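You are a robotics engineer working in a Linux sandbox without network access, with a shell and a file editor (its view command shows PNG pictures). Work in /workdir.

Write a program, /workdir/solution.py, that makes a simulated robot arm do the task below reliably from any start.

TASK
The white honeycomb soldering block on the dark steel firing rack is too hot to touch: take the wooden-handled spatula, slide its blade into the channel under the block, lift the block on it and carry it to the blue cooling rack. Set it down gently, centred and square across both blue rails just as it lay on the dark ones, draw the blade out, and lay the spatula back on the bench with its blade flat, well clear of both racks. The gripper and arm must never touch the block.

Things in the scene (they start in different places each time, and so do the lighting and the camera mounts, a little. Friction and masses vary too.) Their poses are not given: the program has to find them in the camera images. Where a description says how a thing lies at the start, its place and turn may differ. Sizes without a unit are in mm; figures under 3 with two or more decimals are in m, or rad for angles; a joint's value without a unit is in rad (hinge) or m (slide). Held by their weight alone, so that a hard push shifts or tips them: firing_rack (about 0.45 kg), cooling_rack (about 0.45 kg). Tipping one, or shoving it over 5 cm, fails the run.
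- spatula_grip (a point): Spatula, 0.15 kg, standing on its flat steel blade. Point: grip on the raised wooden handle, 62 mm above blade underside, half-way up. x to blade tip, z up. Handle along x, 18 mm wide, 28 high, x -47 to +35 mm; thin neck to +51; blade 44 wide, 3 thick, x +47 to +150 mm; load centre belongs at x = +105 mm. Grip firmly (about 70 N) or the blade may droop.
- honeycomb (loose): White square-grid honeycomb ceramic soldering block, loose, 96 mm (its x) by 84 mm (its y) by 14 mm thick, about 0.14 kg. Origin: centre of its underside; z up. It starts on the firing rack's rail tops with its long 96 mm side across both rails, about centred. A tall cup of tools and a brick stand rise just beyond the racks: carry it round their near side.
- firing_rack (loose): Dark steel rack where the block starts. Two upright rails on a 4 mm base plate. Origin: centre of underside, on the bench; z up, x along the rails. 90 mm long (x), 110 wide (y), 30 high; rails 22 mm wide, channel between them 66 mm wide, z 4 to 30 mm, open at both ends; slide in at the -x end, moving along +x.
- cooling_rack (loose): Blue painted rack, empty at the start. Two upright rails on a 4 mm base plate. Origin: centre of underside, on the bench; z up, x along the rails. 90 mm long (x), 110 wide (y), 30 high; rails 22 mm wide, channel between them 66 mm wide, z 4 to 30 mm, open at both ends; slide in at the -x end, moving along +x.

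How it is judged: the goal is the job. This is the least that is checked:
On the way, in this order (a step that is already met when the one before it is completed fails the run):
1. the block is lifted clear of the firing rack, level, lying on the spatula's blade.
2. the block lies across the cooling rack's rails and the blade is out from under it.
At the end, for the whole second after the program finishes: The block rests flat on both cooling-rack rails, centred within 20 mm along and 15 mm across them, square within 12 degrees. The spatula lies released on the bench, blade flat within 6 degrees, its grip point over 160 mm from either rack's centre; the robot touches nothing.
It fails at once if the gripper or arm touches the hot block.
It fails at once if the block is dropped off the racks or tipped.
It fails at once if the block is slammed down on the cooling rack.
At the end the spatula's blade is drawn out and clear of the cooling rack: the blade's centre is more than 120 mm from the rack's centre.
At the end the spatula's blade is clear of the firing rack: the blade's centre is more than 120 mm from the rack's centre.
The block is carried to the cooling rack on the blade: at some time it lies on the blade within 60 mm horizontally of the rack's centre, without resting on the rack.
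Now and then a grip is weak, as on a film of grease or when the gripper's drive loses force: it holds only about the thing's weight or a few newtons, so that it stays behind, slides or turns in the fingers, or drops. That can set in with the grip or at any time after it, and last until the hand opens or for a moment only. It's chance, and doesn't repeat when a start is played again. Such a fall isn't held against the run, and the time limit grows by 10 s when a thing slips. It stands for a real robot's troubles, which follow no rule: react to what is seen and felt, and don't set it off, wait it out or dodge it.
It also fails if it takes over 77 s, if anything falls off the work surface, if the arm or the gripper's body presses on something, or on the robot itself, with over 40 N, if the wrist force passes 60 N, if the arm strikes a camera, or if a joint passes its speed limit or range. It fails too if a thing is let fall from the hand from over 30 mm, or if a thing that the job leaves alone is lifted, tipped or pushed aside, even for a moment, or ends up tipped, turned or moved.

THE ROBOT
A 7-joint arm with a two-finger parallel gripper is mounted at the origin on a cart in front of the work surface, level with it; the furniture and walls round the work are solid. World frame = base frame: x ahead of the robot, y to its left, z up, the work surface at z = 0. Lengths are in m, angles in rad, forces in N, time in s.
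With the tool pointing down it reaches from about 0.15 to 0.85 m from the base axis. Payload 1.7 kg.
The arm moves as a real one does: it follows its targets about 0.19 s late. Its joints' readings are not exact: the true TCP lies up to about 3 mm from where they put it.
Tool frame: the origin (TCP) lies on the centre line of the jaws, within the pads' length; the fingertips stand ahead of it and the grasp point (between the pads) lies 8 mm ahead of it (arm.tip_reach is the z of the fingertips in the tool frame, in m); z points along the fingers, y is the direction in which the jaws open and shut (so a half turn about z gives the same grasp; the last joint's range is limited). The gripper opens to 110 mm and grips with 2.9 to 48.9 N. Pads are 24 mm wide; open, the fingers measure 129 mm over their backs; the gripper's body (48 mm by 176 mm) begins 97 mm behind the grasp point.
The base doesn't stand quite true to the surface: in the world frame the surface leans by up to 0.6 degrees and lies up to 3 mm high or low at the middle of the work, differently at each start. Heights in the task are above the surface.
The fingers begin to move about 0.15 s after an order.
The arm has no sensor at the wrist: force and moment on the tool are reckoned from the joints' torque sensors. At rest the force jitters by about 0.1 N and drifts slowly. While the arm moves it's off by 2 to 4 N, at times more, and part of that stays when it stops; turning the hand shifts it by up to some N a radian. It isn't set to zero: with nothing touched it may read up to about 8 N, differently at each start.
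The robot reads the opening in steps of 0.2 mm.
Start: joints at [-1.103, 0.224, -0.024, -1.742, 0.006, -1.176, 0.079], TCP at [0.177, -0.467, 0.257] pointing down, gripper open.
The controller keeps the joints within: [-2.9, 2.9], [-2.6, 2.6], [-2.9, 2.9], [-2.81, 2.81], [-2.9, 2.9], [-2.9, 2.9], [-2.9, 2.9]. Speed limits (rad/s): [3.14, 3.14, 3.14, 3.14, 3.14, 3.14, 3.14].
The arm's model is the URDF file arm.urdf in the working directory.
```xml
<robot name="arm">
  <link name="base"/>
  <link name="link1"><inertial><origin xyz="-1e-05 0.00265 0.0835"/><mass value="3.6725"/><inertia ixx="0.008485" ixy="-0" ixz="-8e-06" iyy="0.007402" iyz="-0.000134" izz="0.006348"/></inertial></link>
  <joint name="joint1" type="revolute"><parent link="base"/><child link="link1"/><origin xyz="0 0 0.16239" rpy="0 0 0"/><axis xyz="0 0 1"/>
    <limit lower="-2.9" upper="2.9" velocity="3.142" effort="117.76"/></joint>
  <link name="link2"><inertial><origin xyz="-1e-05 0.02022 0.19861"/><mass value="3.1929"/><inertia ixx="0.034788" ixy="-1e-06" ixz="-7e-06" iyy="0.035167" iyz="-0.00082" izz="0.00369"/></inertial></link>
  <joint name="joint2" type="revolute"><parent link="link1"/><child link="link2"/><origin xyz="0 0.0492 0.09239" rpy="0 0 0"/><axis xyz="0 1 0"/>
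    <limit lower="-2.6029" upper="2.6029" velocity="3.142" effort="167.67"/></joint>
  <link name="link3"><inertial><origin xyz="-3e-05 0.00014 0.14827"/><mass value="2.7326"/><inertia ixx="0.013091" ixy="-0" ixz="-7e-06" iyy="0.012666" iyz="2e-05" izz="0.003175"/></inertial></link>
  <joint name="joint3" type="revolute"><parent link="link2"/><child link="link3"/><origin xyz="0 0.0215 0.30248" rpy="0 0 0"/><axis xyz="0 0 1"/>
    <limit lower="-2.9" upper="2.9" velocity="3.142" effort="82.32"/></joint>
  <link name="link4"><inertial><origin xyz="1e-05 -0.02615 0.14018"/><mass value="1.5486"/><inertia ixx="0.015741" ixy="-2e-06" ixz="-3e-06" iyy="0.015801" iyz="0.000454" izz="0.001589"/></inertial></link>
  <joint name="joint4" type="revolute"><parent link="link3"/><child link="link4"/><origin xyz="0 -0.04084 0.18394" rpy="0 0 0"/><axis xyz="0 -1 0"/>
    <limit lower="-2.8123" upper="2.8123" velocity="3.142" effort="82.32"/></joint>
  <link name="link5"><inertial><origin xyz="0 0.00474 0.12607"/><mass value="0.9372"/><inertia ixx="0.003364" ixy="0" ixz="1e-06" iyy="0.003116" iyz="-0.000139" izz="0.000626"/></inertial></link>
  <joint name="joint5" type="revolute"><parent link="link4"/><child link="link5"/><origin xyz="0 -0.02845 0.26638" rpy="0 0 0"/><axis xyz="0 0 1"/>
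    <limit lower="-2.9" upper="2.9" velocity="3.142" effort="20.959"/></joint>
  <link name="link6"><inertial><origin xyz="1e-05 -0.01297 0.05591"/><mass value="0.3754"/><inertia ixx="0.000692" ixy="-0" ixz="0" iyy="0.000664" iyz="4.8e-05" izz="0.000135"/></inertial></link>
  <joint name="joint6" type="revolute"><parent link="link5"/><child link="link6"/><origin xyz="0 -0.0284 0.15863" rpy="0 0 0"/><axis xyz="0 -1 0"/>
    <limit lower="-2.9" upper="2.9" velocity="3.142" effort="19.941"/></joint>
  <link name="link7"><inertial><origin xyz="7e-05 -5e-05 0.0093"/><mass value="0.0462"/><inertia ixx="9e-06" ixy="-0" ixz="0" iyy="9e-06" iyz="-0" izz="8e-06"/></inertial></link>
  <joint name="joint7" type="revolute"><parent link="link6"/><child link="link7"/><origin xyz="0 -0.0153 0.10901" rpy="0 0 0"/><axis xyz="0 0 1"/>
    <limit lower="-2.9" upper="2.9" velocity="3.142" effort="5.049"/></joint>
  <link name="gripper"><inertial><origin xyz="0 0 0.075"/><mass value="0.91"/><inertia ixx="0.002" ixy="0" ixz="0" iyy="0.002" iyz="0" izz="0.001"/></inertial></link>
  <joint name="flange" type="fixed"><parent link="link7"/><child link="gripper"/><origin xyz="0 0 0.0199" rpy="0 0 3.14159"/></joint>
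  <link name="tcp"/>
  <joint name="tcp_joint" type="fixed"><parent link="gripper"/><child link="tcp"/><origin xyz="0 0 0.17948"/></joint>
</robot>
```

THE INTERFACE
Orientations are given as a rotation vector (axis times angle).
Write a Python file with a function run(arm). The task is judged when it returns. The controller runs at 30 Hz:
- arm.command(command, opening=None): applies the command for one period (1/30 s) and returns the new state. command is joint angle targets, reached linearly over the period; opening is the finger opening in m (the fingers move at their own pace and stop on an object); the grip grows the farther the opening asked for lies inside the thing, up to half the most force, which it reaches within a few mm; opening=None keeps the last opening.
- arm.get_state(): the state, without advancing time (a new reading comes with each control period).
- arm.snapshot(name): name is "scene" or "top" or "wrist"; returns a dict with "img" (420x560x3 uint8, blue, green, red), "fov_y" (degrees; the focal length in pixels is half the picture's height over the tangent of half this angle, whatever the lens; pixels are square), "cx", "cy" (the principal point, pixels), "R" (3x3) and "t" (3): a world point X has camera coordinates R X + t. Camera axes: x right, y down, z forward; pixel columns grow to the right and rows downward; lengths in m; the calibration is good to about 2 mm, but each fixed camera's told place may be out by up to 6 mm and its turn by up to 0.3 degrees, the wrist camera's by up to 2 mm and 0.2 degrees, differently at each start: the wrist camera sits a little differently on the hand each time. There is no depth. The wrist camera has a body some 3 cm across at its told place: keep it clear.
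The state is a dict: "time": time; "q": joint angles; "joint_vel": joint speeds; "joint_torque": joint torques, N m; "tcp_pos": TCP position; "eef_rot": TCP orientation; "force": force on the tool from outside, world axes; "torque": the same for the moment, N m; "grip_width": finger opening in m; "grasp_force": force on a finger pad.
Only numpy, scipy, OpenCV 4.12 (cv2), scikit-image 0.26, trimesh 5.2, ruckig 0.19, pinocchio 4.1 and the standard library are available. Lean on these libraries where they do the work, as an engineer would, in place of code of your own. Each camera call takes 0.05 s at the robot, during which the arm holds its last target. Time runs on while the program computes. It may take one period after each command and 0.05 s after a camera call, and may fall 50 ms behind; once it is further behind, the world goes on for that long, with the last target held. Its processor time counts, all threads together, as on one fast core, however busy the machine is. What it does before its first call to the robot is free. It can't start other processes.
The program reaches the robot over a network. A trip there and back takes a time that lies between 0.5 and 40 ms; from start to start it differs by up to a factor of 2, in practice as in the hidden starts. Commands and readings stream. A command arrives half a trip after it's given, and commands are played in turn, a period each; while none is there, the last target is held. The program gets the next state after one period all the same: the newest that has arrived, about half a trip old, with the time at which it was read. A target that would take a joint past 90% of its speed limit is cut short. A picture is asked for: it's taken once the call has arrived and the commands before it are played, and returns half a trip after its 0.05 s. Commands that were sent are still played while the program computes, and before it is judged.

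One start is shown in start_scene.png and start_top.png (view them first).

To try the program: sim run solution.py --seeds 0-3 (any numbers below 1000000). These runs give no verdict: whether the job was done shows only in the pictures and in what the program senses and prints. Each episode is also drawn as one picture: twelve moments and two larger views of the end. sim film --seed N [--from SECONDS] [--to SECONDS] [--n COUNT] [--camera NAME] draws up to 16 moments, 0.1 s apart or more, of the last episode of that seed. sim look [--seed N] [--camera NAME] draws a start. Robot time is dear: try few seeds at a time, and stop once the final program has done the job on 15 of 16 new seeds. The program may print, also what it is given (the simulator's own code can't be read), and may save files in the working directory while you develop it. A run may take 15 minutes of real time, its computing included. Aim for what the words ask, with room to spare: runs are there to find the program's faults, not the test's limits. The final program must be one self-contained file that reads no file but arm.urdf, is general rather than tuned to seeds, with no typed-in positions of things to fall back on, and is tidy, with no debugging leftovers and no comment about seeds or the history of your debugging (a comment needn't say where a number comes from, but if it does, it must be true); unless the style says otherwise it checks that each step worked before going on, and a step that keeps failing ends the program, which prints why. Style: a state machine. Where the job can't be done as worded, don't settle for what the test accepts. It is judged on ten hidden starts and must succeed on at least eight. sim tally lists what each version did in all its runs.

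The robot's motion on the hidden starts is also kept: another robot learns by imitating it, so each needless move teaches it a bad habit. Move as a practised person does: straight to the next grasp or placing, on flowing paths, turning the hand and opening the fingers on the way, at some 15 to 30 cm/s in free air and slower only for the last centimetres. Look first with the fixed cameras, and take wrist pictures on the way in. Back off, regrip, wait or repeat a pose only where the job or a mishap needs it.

View /workdir/start_scene.png

View /workdir/start_top.png

```bash
cd /workdir; ls -la; sim --help; sim run --help; sim film --help; sim look --help; nproc; python3 -V
```

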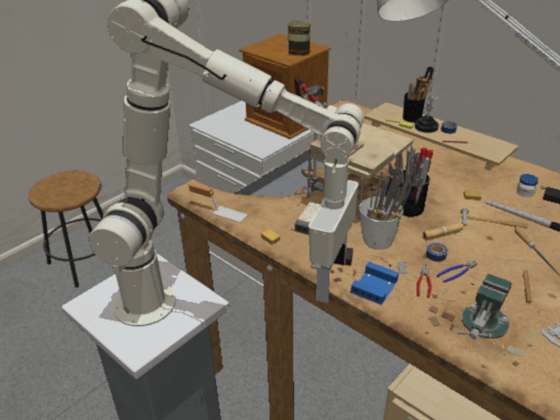

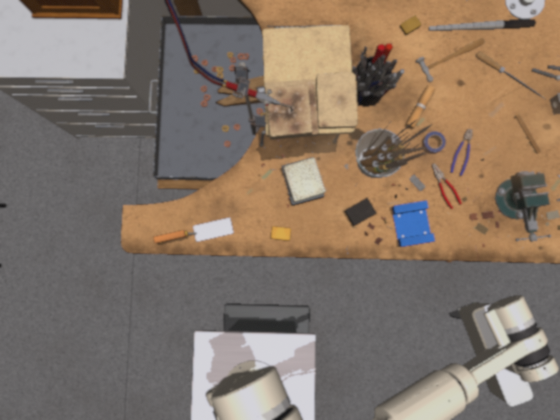

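```text
total 620
drwxr-xr-x  3 agent agent   4096 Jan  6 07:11 .
drwxr-xr-x 23 root  root    4096 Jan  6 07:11 ..
-rw-r--r--  1 agent agent   3458 Jan  1  1970 arm.urdf
drwxr-xr-x  2 agent agent   4096 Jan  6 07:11 pics
-rw-r--r--  1 agent agent 348010 Jan  1  1970 start_scene.png
-rw-r--r--  1 agent agent 266528 Jan  1  1970 start_top.png
usage: sim [-h] {run,look,film,tally} ...

positional arguments:
  {run,look,film,tally}

options:
  -h, --help            show this help message and exit
usage: sim run [-h] [--seeds SEEDS] [--film] program

positional arguments:
  program

options:
  -h, --help     show this help message and exit
  --seeds SEEDS
  --film
usage: sim film [-h] [--seed SEED] [--from START] [--to STOP] [--n N]
                [--camera CAMERA]

options:
  -h, --help       show this help message and exit
  --seed SEED
  --from START
  --to STOP
  --n N
  --camera CAMERA
usage: sim look [-h] [--seed SEED] [--camera CAMERA]

options:
  -h, --help       show this help message and exit
  --seed SEED
  --camera CAMERA
4
Python 3.13.15
```

```bash
cd /workdir; for s in 1 2 3; do sim look --seed $s; done; sim look --seed 1 --camera wrist; ls pics; cat arm.urdf | head -5; sim tally
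```

```text
picture: /workdir/pics/look_1.png
picture: /workdir/pics/look_2.png
picture: /workdir/pics/look_3.png
picture: /workdir/pics/look_4.png
look_1.png
look_2.png
look_3.png
look_4.png
<robot name="arm">
  <link name="base"/>
  <link name="link1"><inertial><origin xyz="-1e-05 0.00265 0.0835"/><mass value="3.6725"/><inertia ixx="0.008485" ixy="-0" ixz="-8e-06" iyy="0.007402" iyz="-0.000134" izz="0.006348"/></inertial></link>
  <joint name="joint1" type="revolute"><parent link="base"/><child link="link1"/><origin xyz="0 0 0.16239" rpy="0 0 0"/><axis xyz="0 0 1"/>
    <limit lower="-2.9" upper="2.9" velocity="3.142" effort="117.76"/></joint>
no runs yet
```

View /workdir/pics/look_1.png

View /workdir/pics/look_2.png

View /workdir/pics/look_4.png

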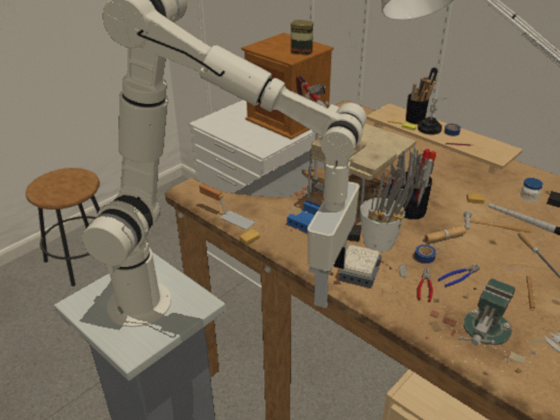

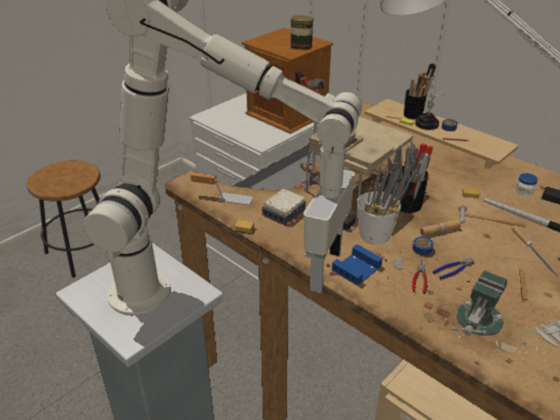

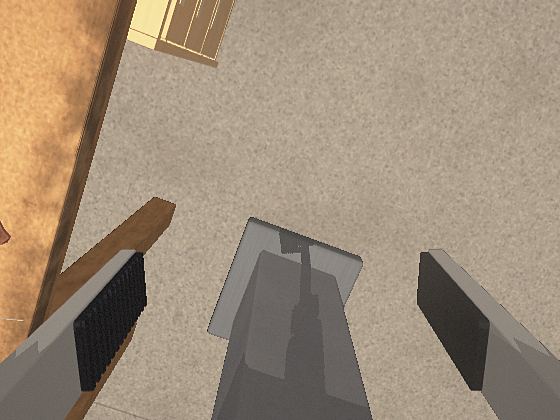

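```bash
cd /workdir; mkdir -p dev data; cat > dev/snap.py <<'E'
import numpy as np, pickle, os, time
def run(arm):
    s=arm.get_state()
    d={n:arm.snapshot(n) for n in ("top","scene","wrist")}
    d['state']=s
    k=len([f for f in os.listdir('data') if f.startswith('s_')])
    pickle.dump(d,open(f'data/s_{time.time_ns()}.pkl','wb'))
    np.set_printoptions(precision=4,suppress=True)
    print(s, arm.tip_reach, [a for a in dir(arm) if a[0]!='_'])
    for n in ("top","scene","wrist"):
        c=d[n]; print(n,{k:v for k,v in c.items() if k!='img'}, -np.array(c['R']).T@c['t'])
E
sim run dev/snap.py --seeds 0-1; ls data pics
```

```text
seed 0: ran (1.57 s)
  peaks (forces smoothed over 0.04 s; joint_speed as a share of its limit): {'wrist_N': 0.02, 'joint_speed': 0.0}
  printed:
    {'time': 0.0, 'q': array([-1.1033,  0.2243, -0.0238, -1.743 ,  0.0058, -1.1758,  0.0792]), 'joint_vel': array([-0.0023, -0.001 , -0.0019,  0.0003,  0.0009,  0.0034,  0.0007]), 'joint_torque': array([ -1.8511, -20.5683,  -2.4312,  12.8491,  -1.3968,   0.5092,
             0.1478]), 'tcp_pos': array([ 0.1773, -0.4672,  0.2569]), 'eef_rot': array([-2.5851,  1.7838,  0.0019]), 'force': array([ 2.5006,  2.6786, -4.351 ]), 'torque': array([ 0.4365, -0.2206,  0.1139]), 'grasp_force': 0.0, 'grip_width': 0.11042400000000001} 0.019 ['IKError', 'command', 'get_state', 'snapshot', 'tip_reach']
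    top {'fov_y': 44.16368166859287, 'cx': 274.83211624300066, 'cy': 207.67107280771882, 'R': array([[ 0.0027, -1.    , -0.0037],
           [-0.9941, -0.0022, -0.1085],
           [ 0.1085,  0.004 , -0.9941]]), 't': array([-0.0486,  0.4856,  1.3326])} [ 0.3383 -0.0528  1.3772]
    scene {'fov_y': 40.439611587543155, 'cx': 283.87476622806025, 'cy': 209.132480297018, 'R': array([[ 0.668 , -0.7435, -0.0318],
           [-0.4463, -0.366 , -0.8166],
           [ 0.5955,  0.5597, -0.5763]]), 't': array([-0.3593,  0.2309,  1.4723])} [-0.5337 -1.0067  1.0257]
    wrist {'fov_y': 48.027755929066586, 'cx': 282.4686645285151, 'cy': 207.33231562443908, 'R': array([[-0.9348, -0.3551,  0.    ],
           [-0.3438,  0.9052,  0.2498],
           [-0.0888,  0.2335, -0.9683]]), 't': array([0.0008, 0.4506, 0.5452])} [ 0.2041 -0.535   0.4154]
seed 1: ran (1.55 s)
  peaks (forces smoothed over 0.04 s; joint_speed as a share of its limit): {'wrist_N': 0.02, 'joint_speed': 0.0}
  printed:
    {'time': 0.0, 'q': array([-1.1033,  0.2243, -0.0239, -1.7425,  0.0058, -1.1758,  0.0792]), 'joint_vel': array([-0.0021, -0.0001,  0.0023,  0.0024,  0.0013,  0.0017,  0.0008]), 'joint_torque': array([  0.9583, -19.5876,  -0.1333,  11.2616,  -0.1966,  -0.4234,
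            -0.011 ]), 'tcp_pos': array([ 0.1774, -0.4674,  0.2571]), 'eef_rot': array([-2.5854,  1.7839,  0.0011]), 'force': array([-0.1889, -4.0705, -1.1629]), 'torque': array([-0.0044,  0.0042, -0.0382]), 'grasp_force': 0.0, 'grip_width': 0.11042400000000001} 0.019 ['IKError', 'command', 'get_state', 'snapshot', 'tip_reach']
    top {'fov_y': 44.16368166859287, 'cx': 274.83211624300066, 'cy': 207.67107280771882, 'R': array([[-0.0192, -0.9998,  0.0057],
           [-0.9969,  0.0187, -0.076 ],
           [ 0.0759, -0.0071, -0.9971]]), 't': array([-0.0562,  0.4533,  1.34  ])} [ 0.3491 -0.0551  1.3709]
    scene {'fov_y': 40.439611587543155, 'cx': 283.87476622806025, 'cy': 209.132480297018, 'R': array([[ 0.677 , -0.7359, -0.0086],
           [-0.4322, -0.3881, -0.814 ],
           [ 0.5957,  0.5548, -0.5808]]), 't': array([-0.369 ,  0.2448,  1.4517])} [-0.5091 -0.982   1.0392]
    wrist {'fov_y': 48.027755929066586, 'cx': 282.4686645285151, 'cy': 207.33231562443908, 'R': array([[-0.9348, -0.3551,  0.    ],
           [-0.3439,  0.9053,  0.2493],
           [-0.0885,  0.233 , -0.9684]]), 't': array([0.0008, 0.4511, 0.5453])} [ 0.2042 -0.5351  0.4156]
2 run
data:
s_1799219542970573635.pkl
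s_1799219543361614304.pkl

pics:
look_1.png
look_2.png
look_3.png
look_4.png
```

```bash
cd /workdir; cat > dev/snap.py <<'E'
import numpy as np, pickle, os, time
def run(arm):
    d={n:arm.snapshot(n) for n in ("top","scene")}
    pickle.dump(d,open(f'data/s_{time.time_ns()}.pkl','wb'))
    print(time.time_ns())
E
sim run dev/snap.py --seeds 2-11 | grep -v peaks; cat > dev/ortho.py <<'E'
import numpy as np, pickle, glob, cv2
def proj(c,X):
    P=X@np.array(c['R']).T+c['t']; f=210/np.tan(np.radians(c['fov_y']/2))
    return np.stack([c['cx']+f*P[...,0]/P[...,2],c['cy']+f*P[...,1]/P[...,2]],-1)
def ortho(c,z=0.02,res=0.001):
    xs=np.arange(0.65,0.2,-res); ys=np.arange(0.45,-0.55,-res)
    X,Y=np.meshgrid(xs,ys,indexing='ij')
    uv=proj(c,np.stack([X,Y,0*X+z],-1)).astype(np.float32)
    return cv2.remap(c['img'],uv[...,0],uv[...,1],cv2.INTER_CUBIC)
if __name__=='__main__':
    fs=sorted(glob.glob('data/s_*'))
    ims=[ortho(pickle.load(open(f,'rb'))['top']) for f in fs]
    for im in ims:
        for i,y in enumerate(np.arange(0.4,-0.55,-0.1)): cv2.putText(im,'%.1f'%y,(int((0.45-y)*1000),445),0,0.5,(255,255,255)); cv2.line(im,(int((0.45-y)*1000),430),(int((0.45-y)*1000),450),(255,255,255))
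        for x in (0.3,0.4,0.5,0.6): cv2.putText(im,'-%.1f'%x,(0,int((0.65-x)*1000)+4),0,0.5,(255,255,255))
    for k in range(0,len(ims),6):
        cv2.imwrite(f'pics/o{k//6}.png',np.vstack([np.hstack(ims[k+2*i:k+2*i+2]) for i in range(3)]))
E
python3 dev/ortho.py
```

View /workdir/pics/o0.png

View /workdir/pics/o1.png

```text
seed 2: ran (1.45 s)
  printed:
    1799219555397908343
seed 3: ran (1.47 s)
  printed:
    1799219555532169079
seed 4: ran (1.45 s)
  printed:
    1799219556760491568
seed 5: ran (1.47 s)
  printed:
    1799219556805772260
seed 6: ran (1.44 s)
  printed:
    1799219558891697972
seed 7: ran (1.44 s)
  printed:
    1799219559136550017
seed 8: ran (1.45 s)
  printed:
    1799219560441587791
seed 9: ran (1.47 s)
  printed:
    1799219560121946142
seed 10: ran (1.47 s)
  printed:
    1799219561410892594
seed 11: ran (1.47 s)
  printed:
    1799219561698317670
10 run
```

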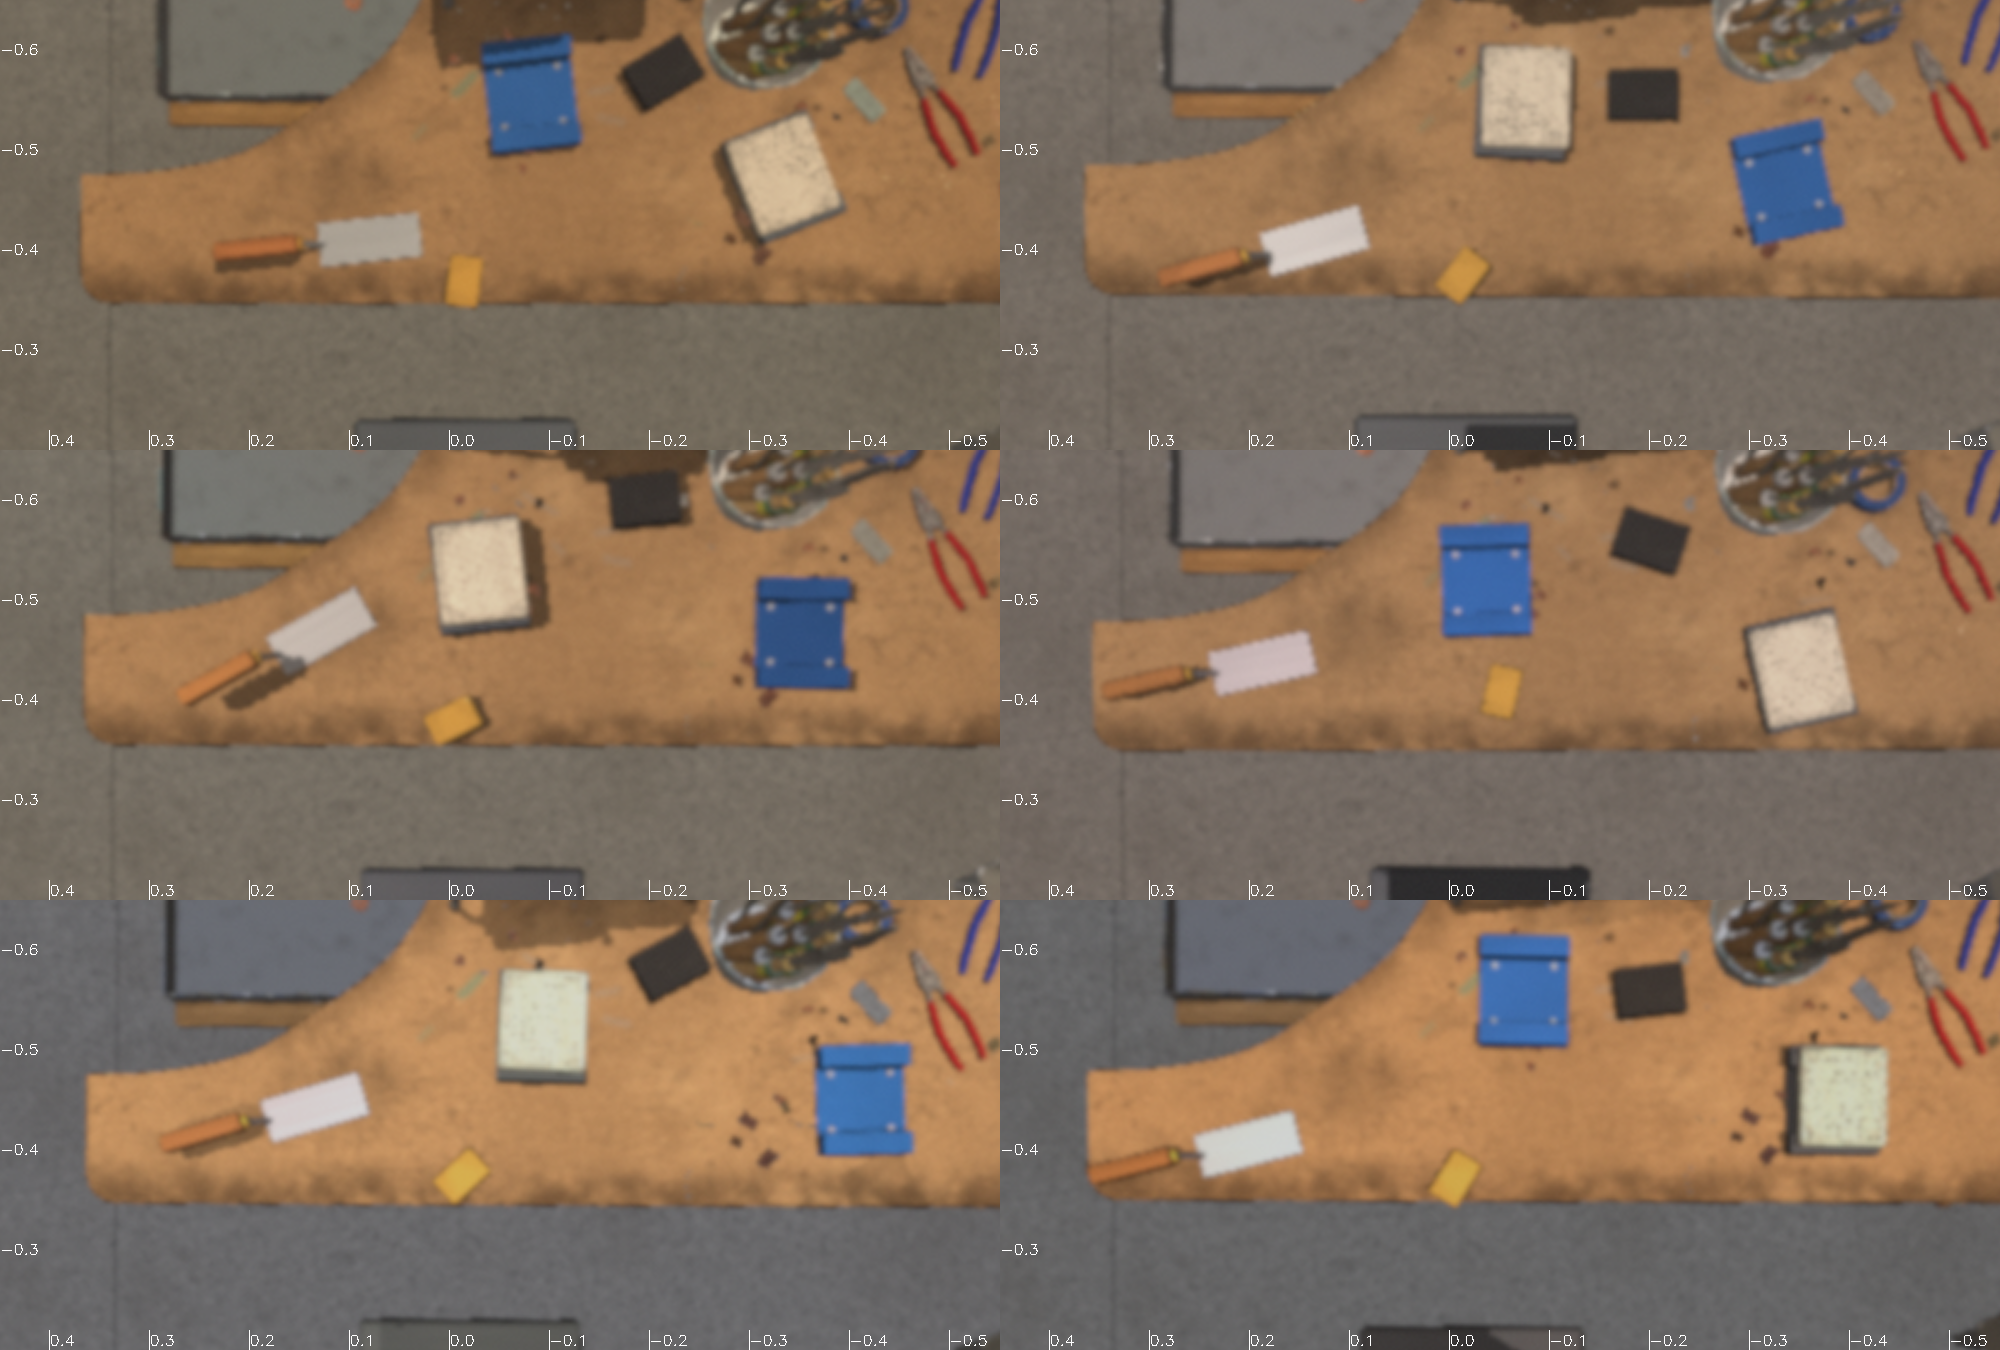

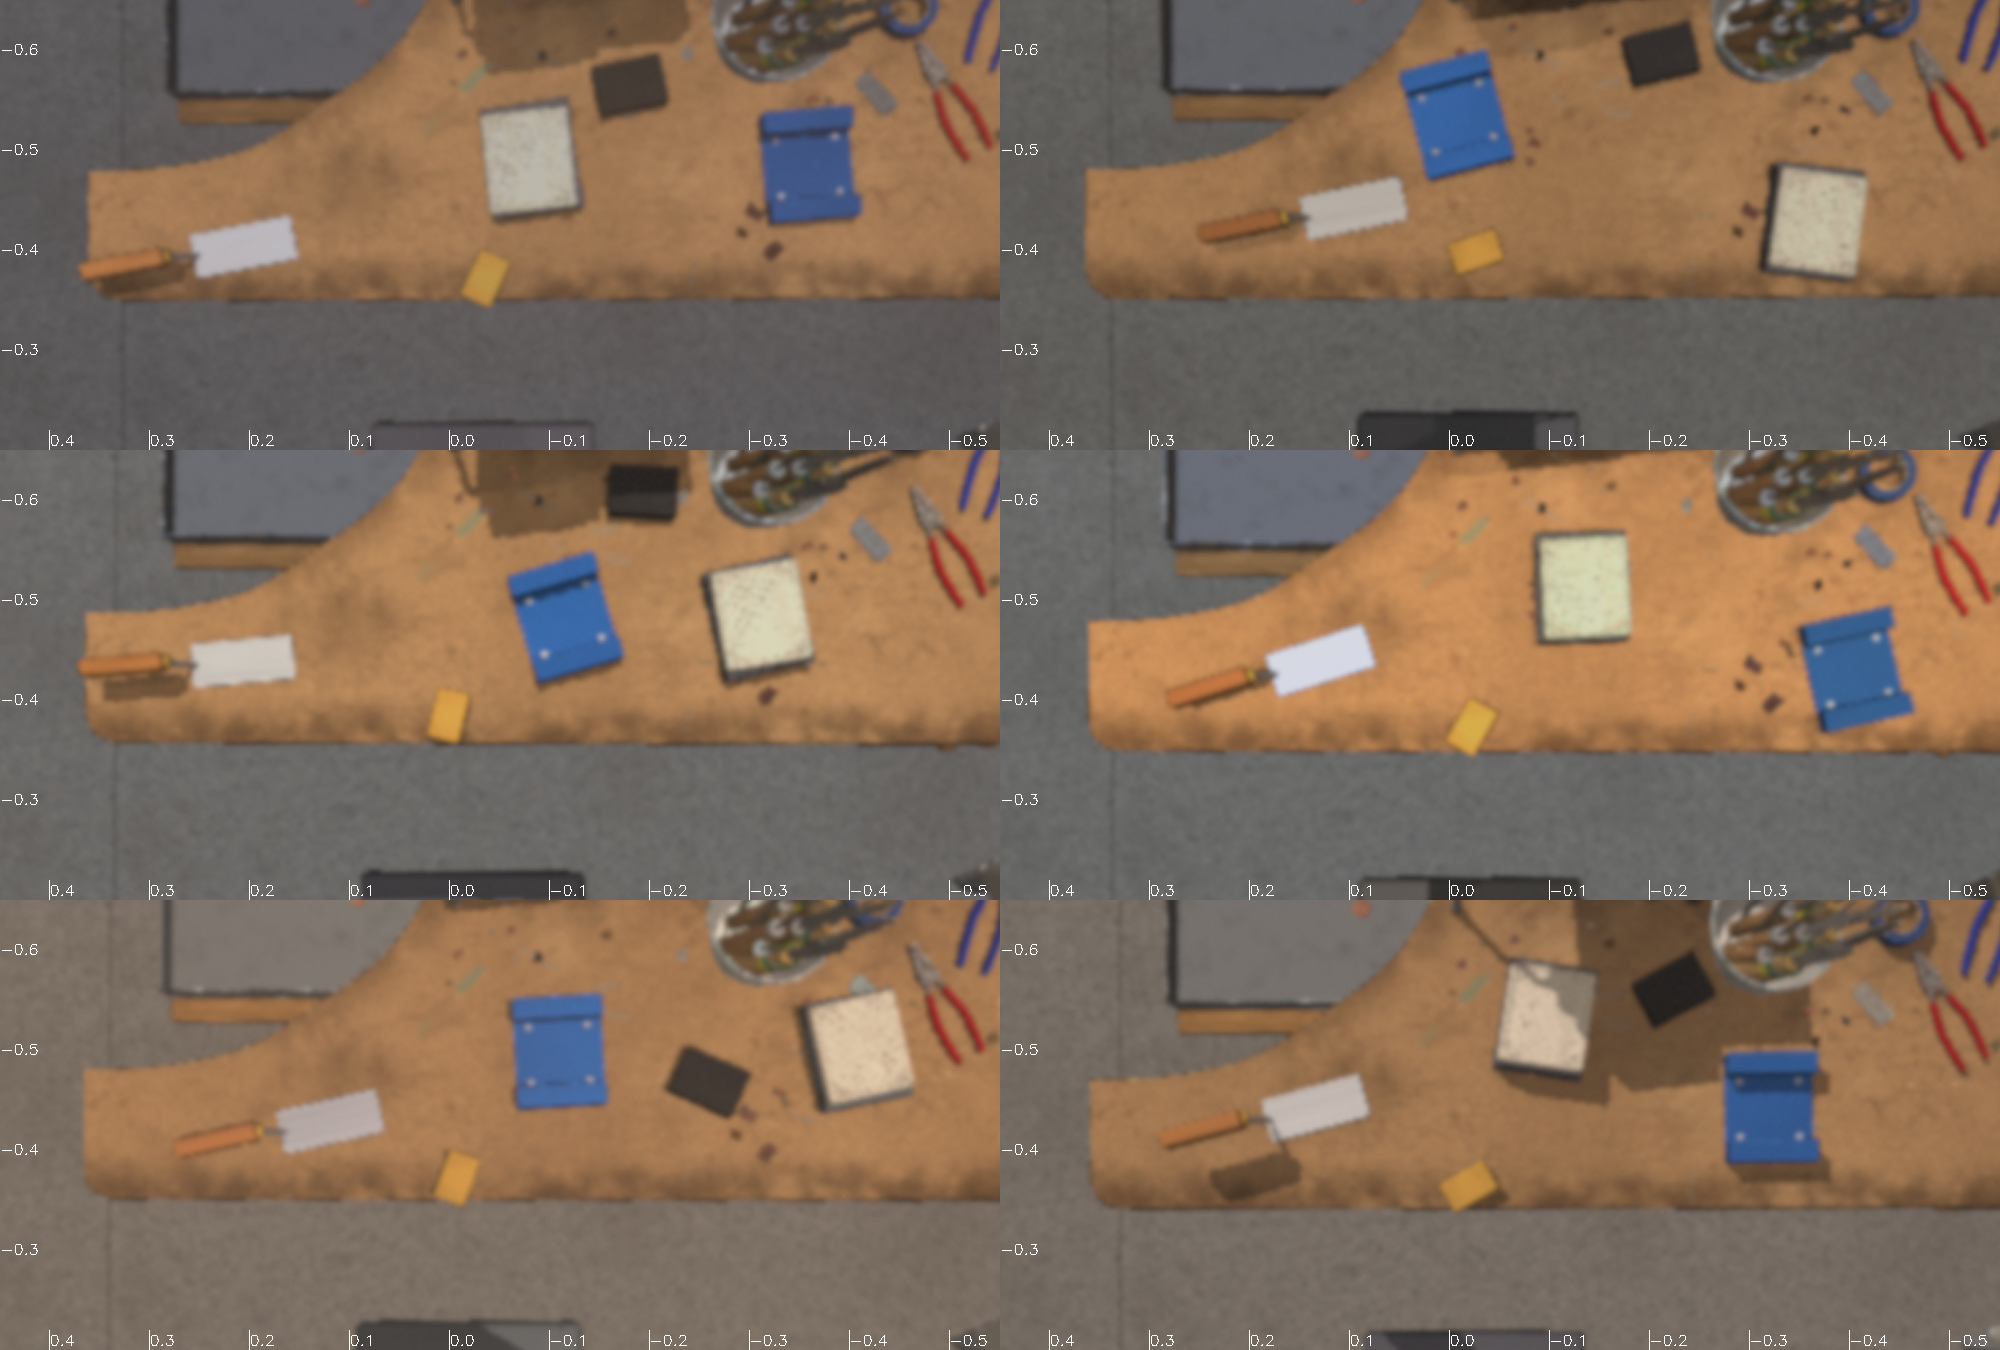

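```bash
cd /workdir; cat > dev/lib.py <<'E'
import numpy as np, pinocchio as pin, pickle, time
from scipy.spatial.transform import Rotation as Rot
M=pin.buildModelFromUrdf('arm.urdf'); D=M.createData(); F=M.getFrameId('tcp')
def fk(q):
    pin.framesForwardKinematics(M,D,np.array(q)); return D.oMf[F].homogeneous.copy()
def hand(p):
    T=np.eye(4); T[:3,:3]=Rot.from_euler('ZYX',[p[3],p[4],np.pi]).as_matrix(); T[:3,3]=p[:3]; return T
def ik(T,q):
    q=q.copy()
    for i in range(6):
        C=fk(q); e=np.r_[T[:3,3]-C[:3,3],pin.log3(T[:3,:3]@C[:3,:3].T)]
        J=pin.computeFrameJacobian(M,D,q,F,pin.LOCAL_WORLD_ALIGNED)
        J=np.vstack([J,[0,0,1,0,0,0,0]]); e=np.r_[e,-0.024-q[2]]
        q+=np.linalg.solve(J,e)
    return q
class R:
    def __init__(s,arm):
        s.arm=arm; st=arm.get_state(); s.q=np.array(st['q']); T=fk(s.q); s.p=np.r_[T[:3,3],np.arctan2(T[1,0],T[0,0]),0]; s.log=[]; s.pics=[]; s.op=None
    def step(s,p):
        s.q=ik(hand(p),s.q); s.p=np.array(p,float); st=s.arm.command(s.q,s.op); s.log.append(dict(st,p=s.p,qc=s.q)); return st
    def go(s,p,T,snaps=()):
        a=s.p.copy(); n=int(T*30)
        for i in range(1,n+1):
            u=i/n; s.step(a+(np.array(p)-a)*(u**3*(10-15*u+6*u*u)))
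            if i in snaps: s.snap()
    def wait(s,T):
        for i in range(int(T*30)): s.step(s.p)
    def snap(s,n='wrist'):
        a=s.arm.get_state(); c=s.arm.snapshot(n); c['before']=a; c['after']=s.arm.get_state(); c['name']=n; s.pics.append(c)
    def save(s,n): pickle.dump((s.log,s.pics),open('data/'+n+'.pkl','wb'))
E
cat > dev/e1.py <<'E'
import sys; sys.path.insert(0,'/workdir/dev')
from lib import *
def run(arm):
    r=R(arm); r.snap('top'); r.snap('scene'); r.snap()
    h=np.radians(-82)
    r.go([0.40,-0.33,0.24,h,0],1.6); r.wait(.5); r.snap()
    r.go([0.43,-0.20,0.20,h,0],1.0); r.wait(.5); r.snap()
    r.go([0.43,0.14,0.20,h,0],2.0,(15,24,33,45)); r.wait(.5); r.snap()
    r.go([0.412,0.23,0.16,h,0],1.0); r.wait(.5); r.snap()
    r.go([0.412,0.25,0.14,h,-0.35],1.0); r.wait(.5); r.snap()
    r.save('e1')
E
sim run dev/e1.py --seeds 10; python3 - <<'E'
import pickle,cv2,numpy as np
log,p=pickle.load(open('data/e1.pkl','rb'))
ims=[c['img'] for c in p]
cv2.imwrite('pics/a.png',np.vstack([np.hstack(ims[3*i:3*i+3]) for i in range(4)]))
E
```

View /workdir/pics/a.png

```text
seed 10: ran (11.4 s)
  peaks (forces smoothed over 0.04 s; joint_speed as a share of its limit): {'wrist_N': 1.36, 'joint_speed': 0.27}
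seed 10 drawn, picture: /workdir/pics/film_13_10.png
1 run
```

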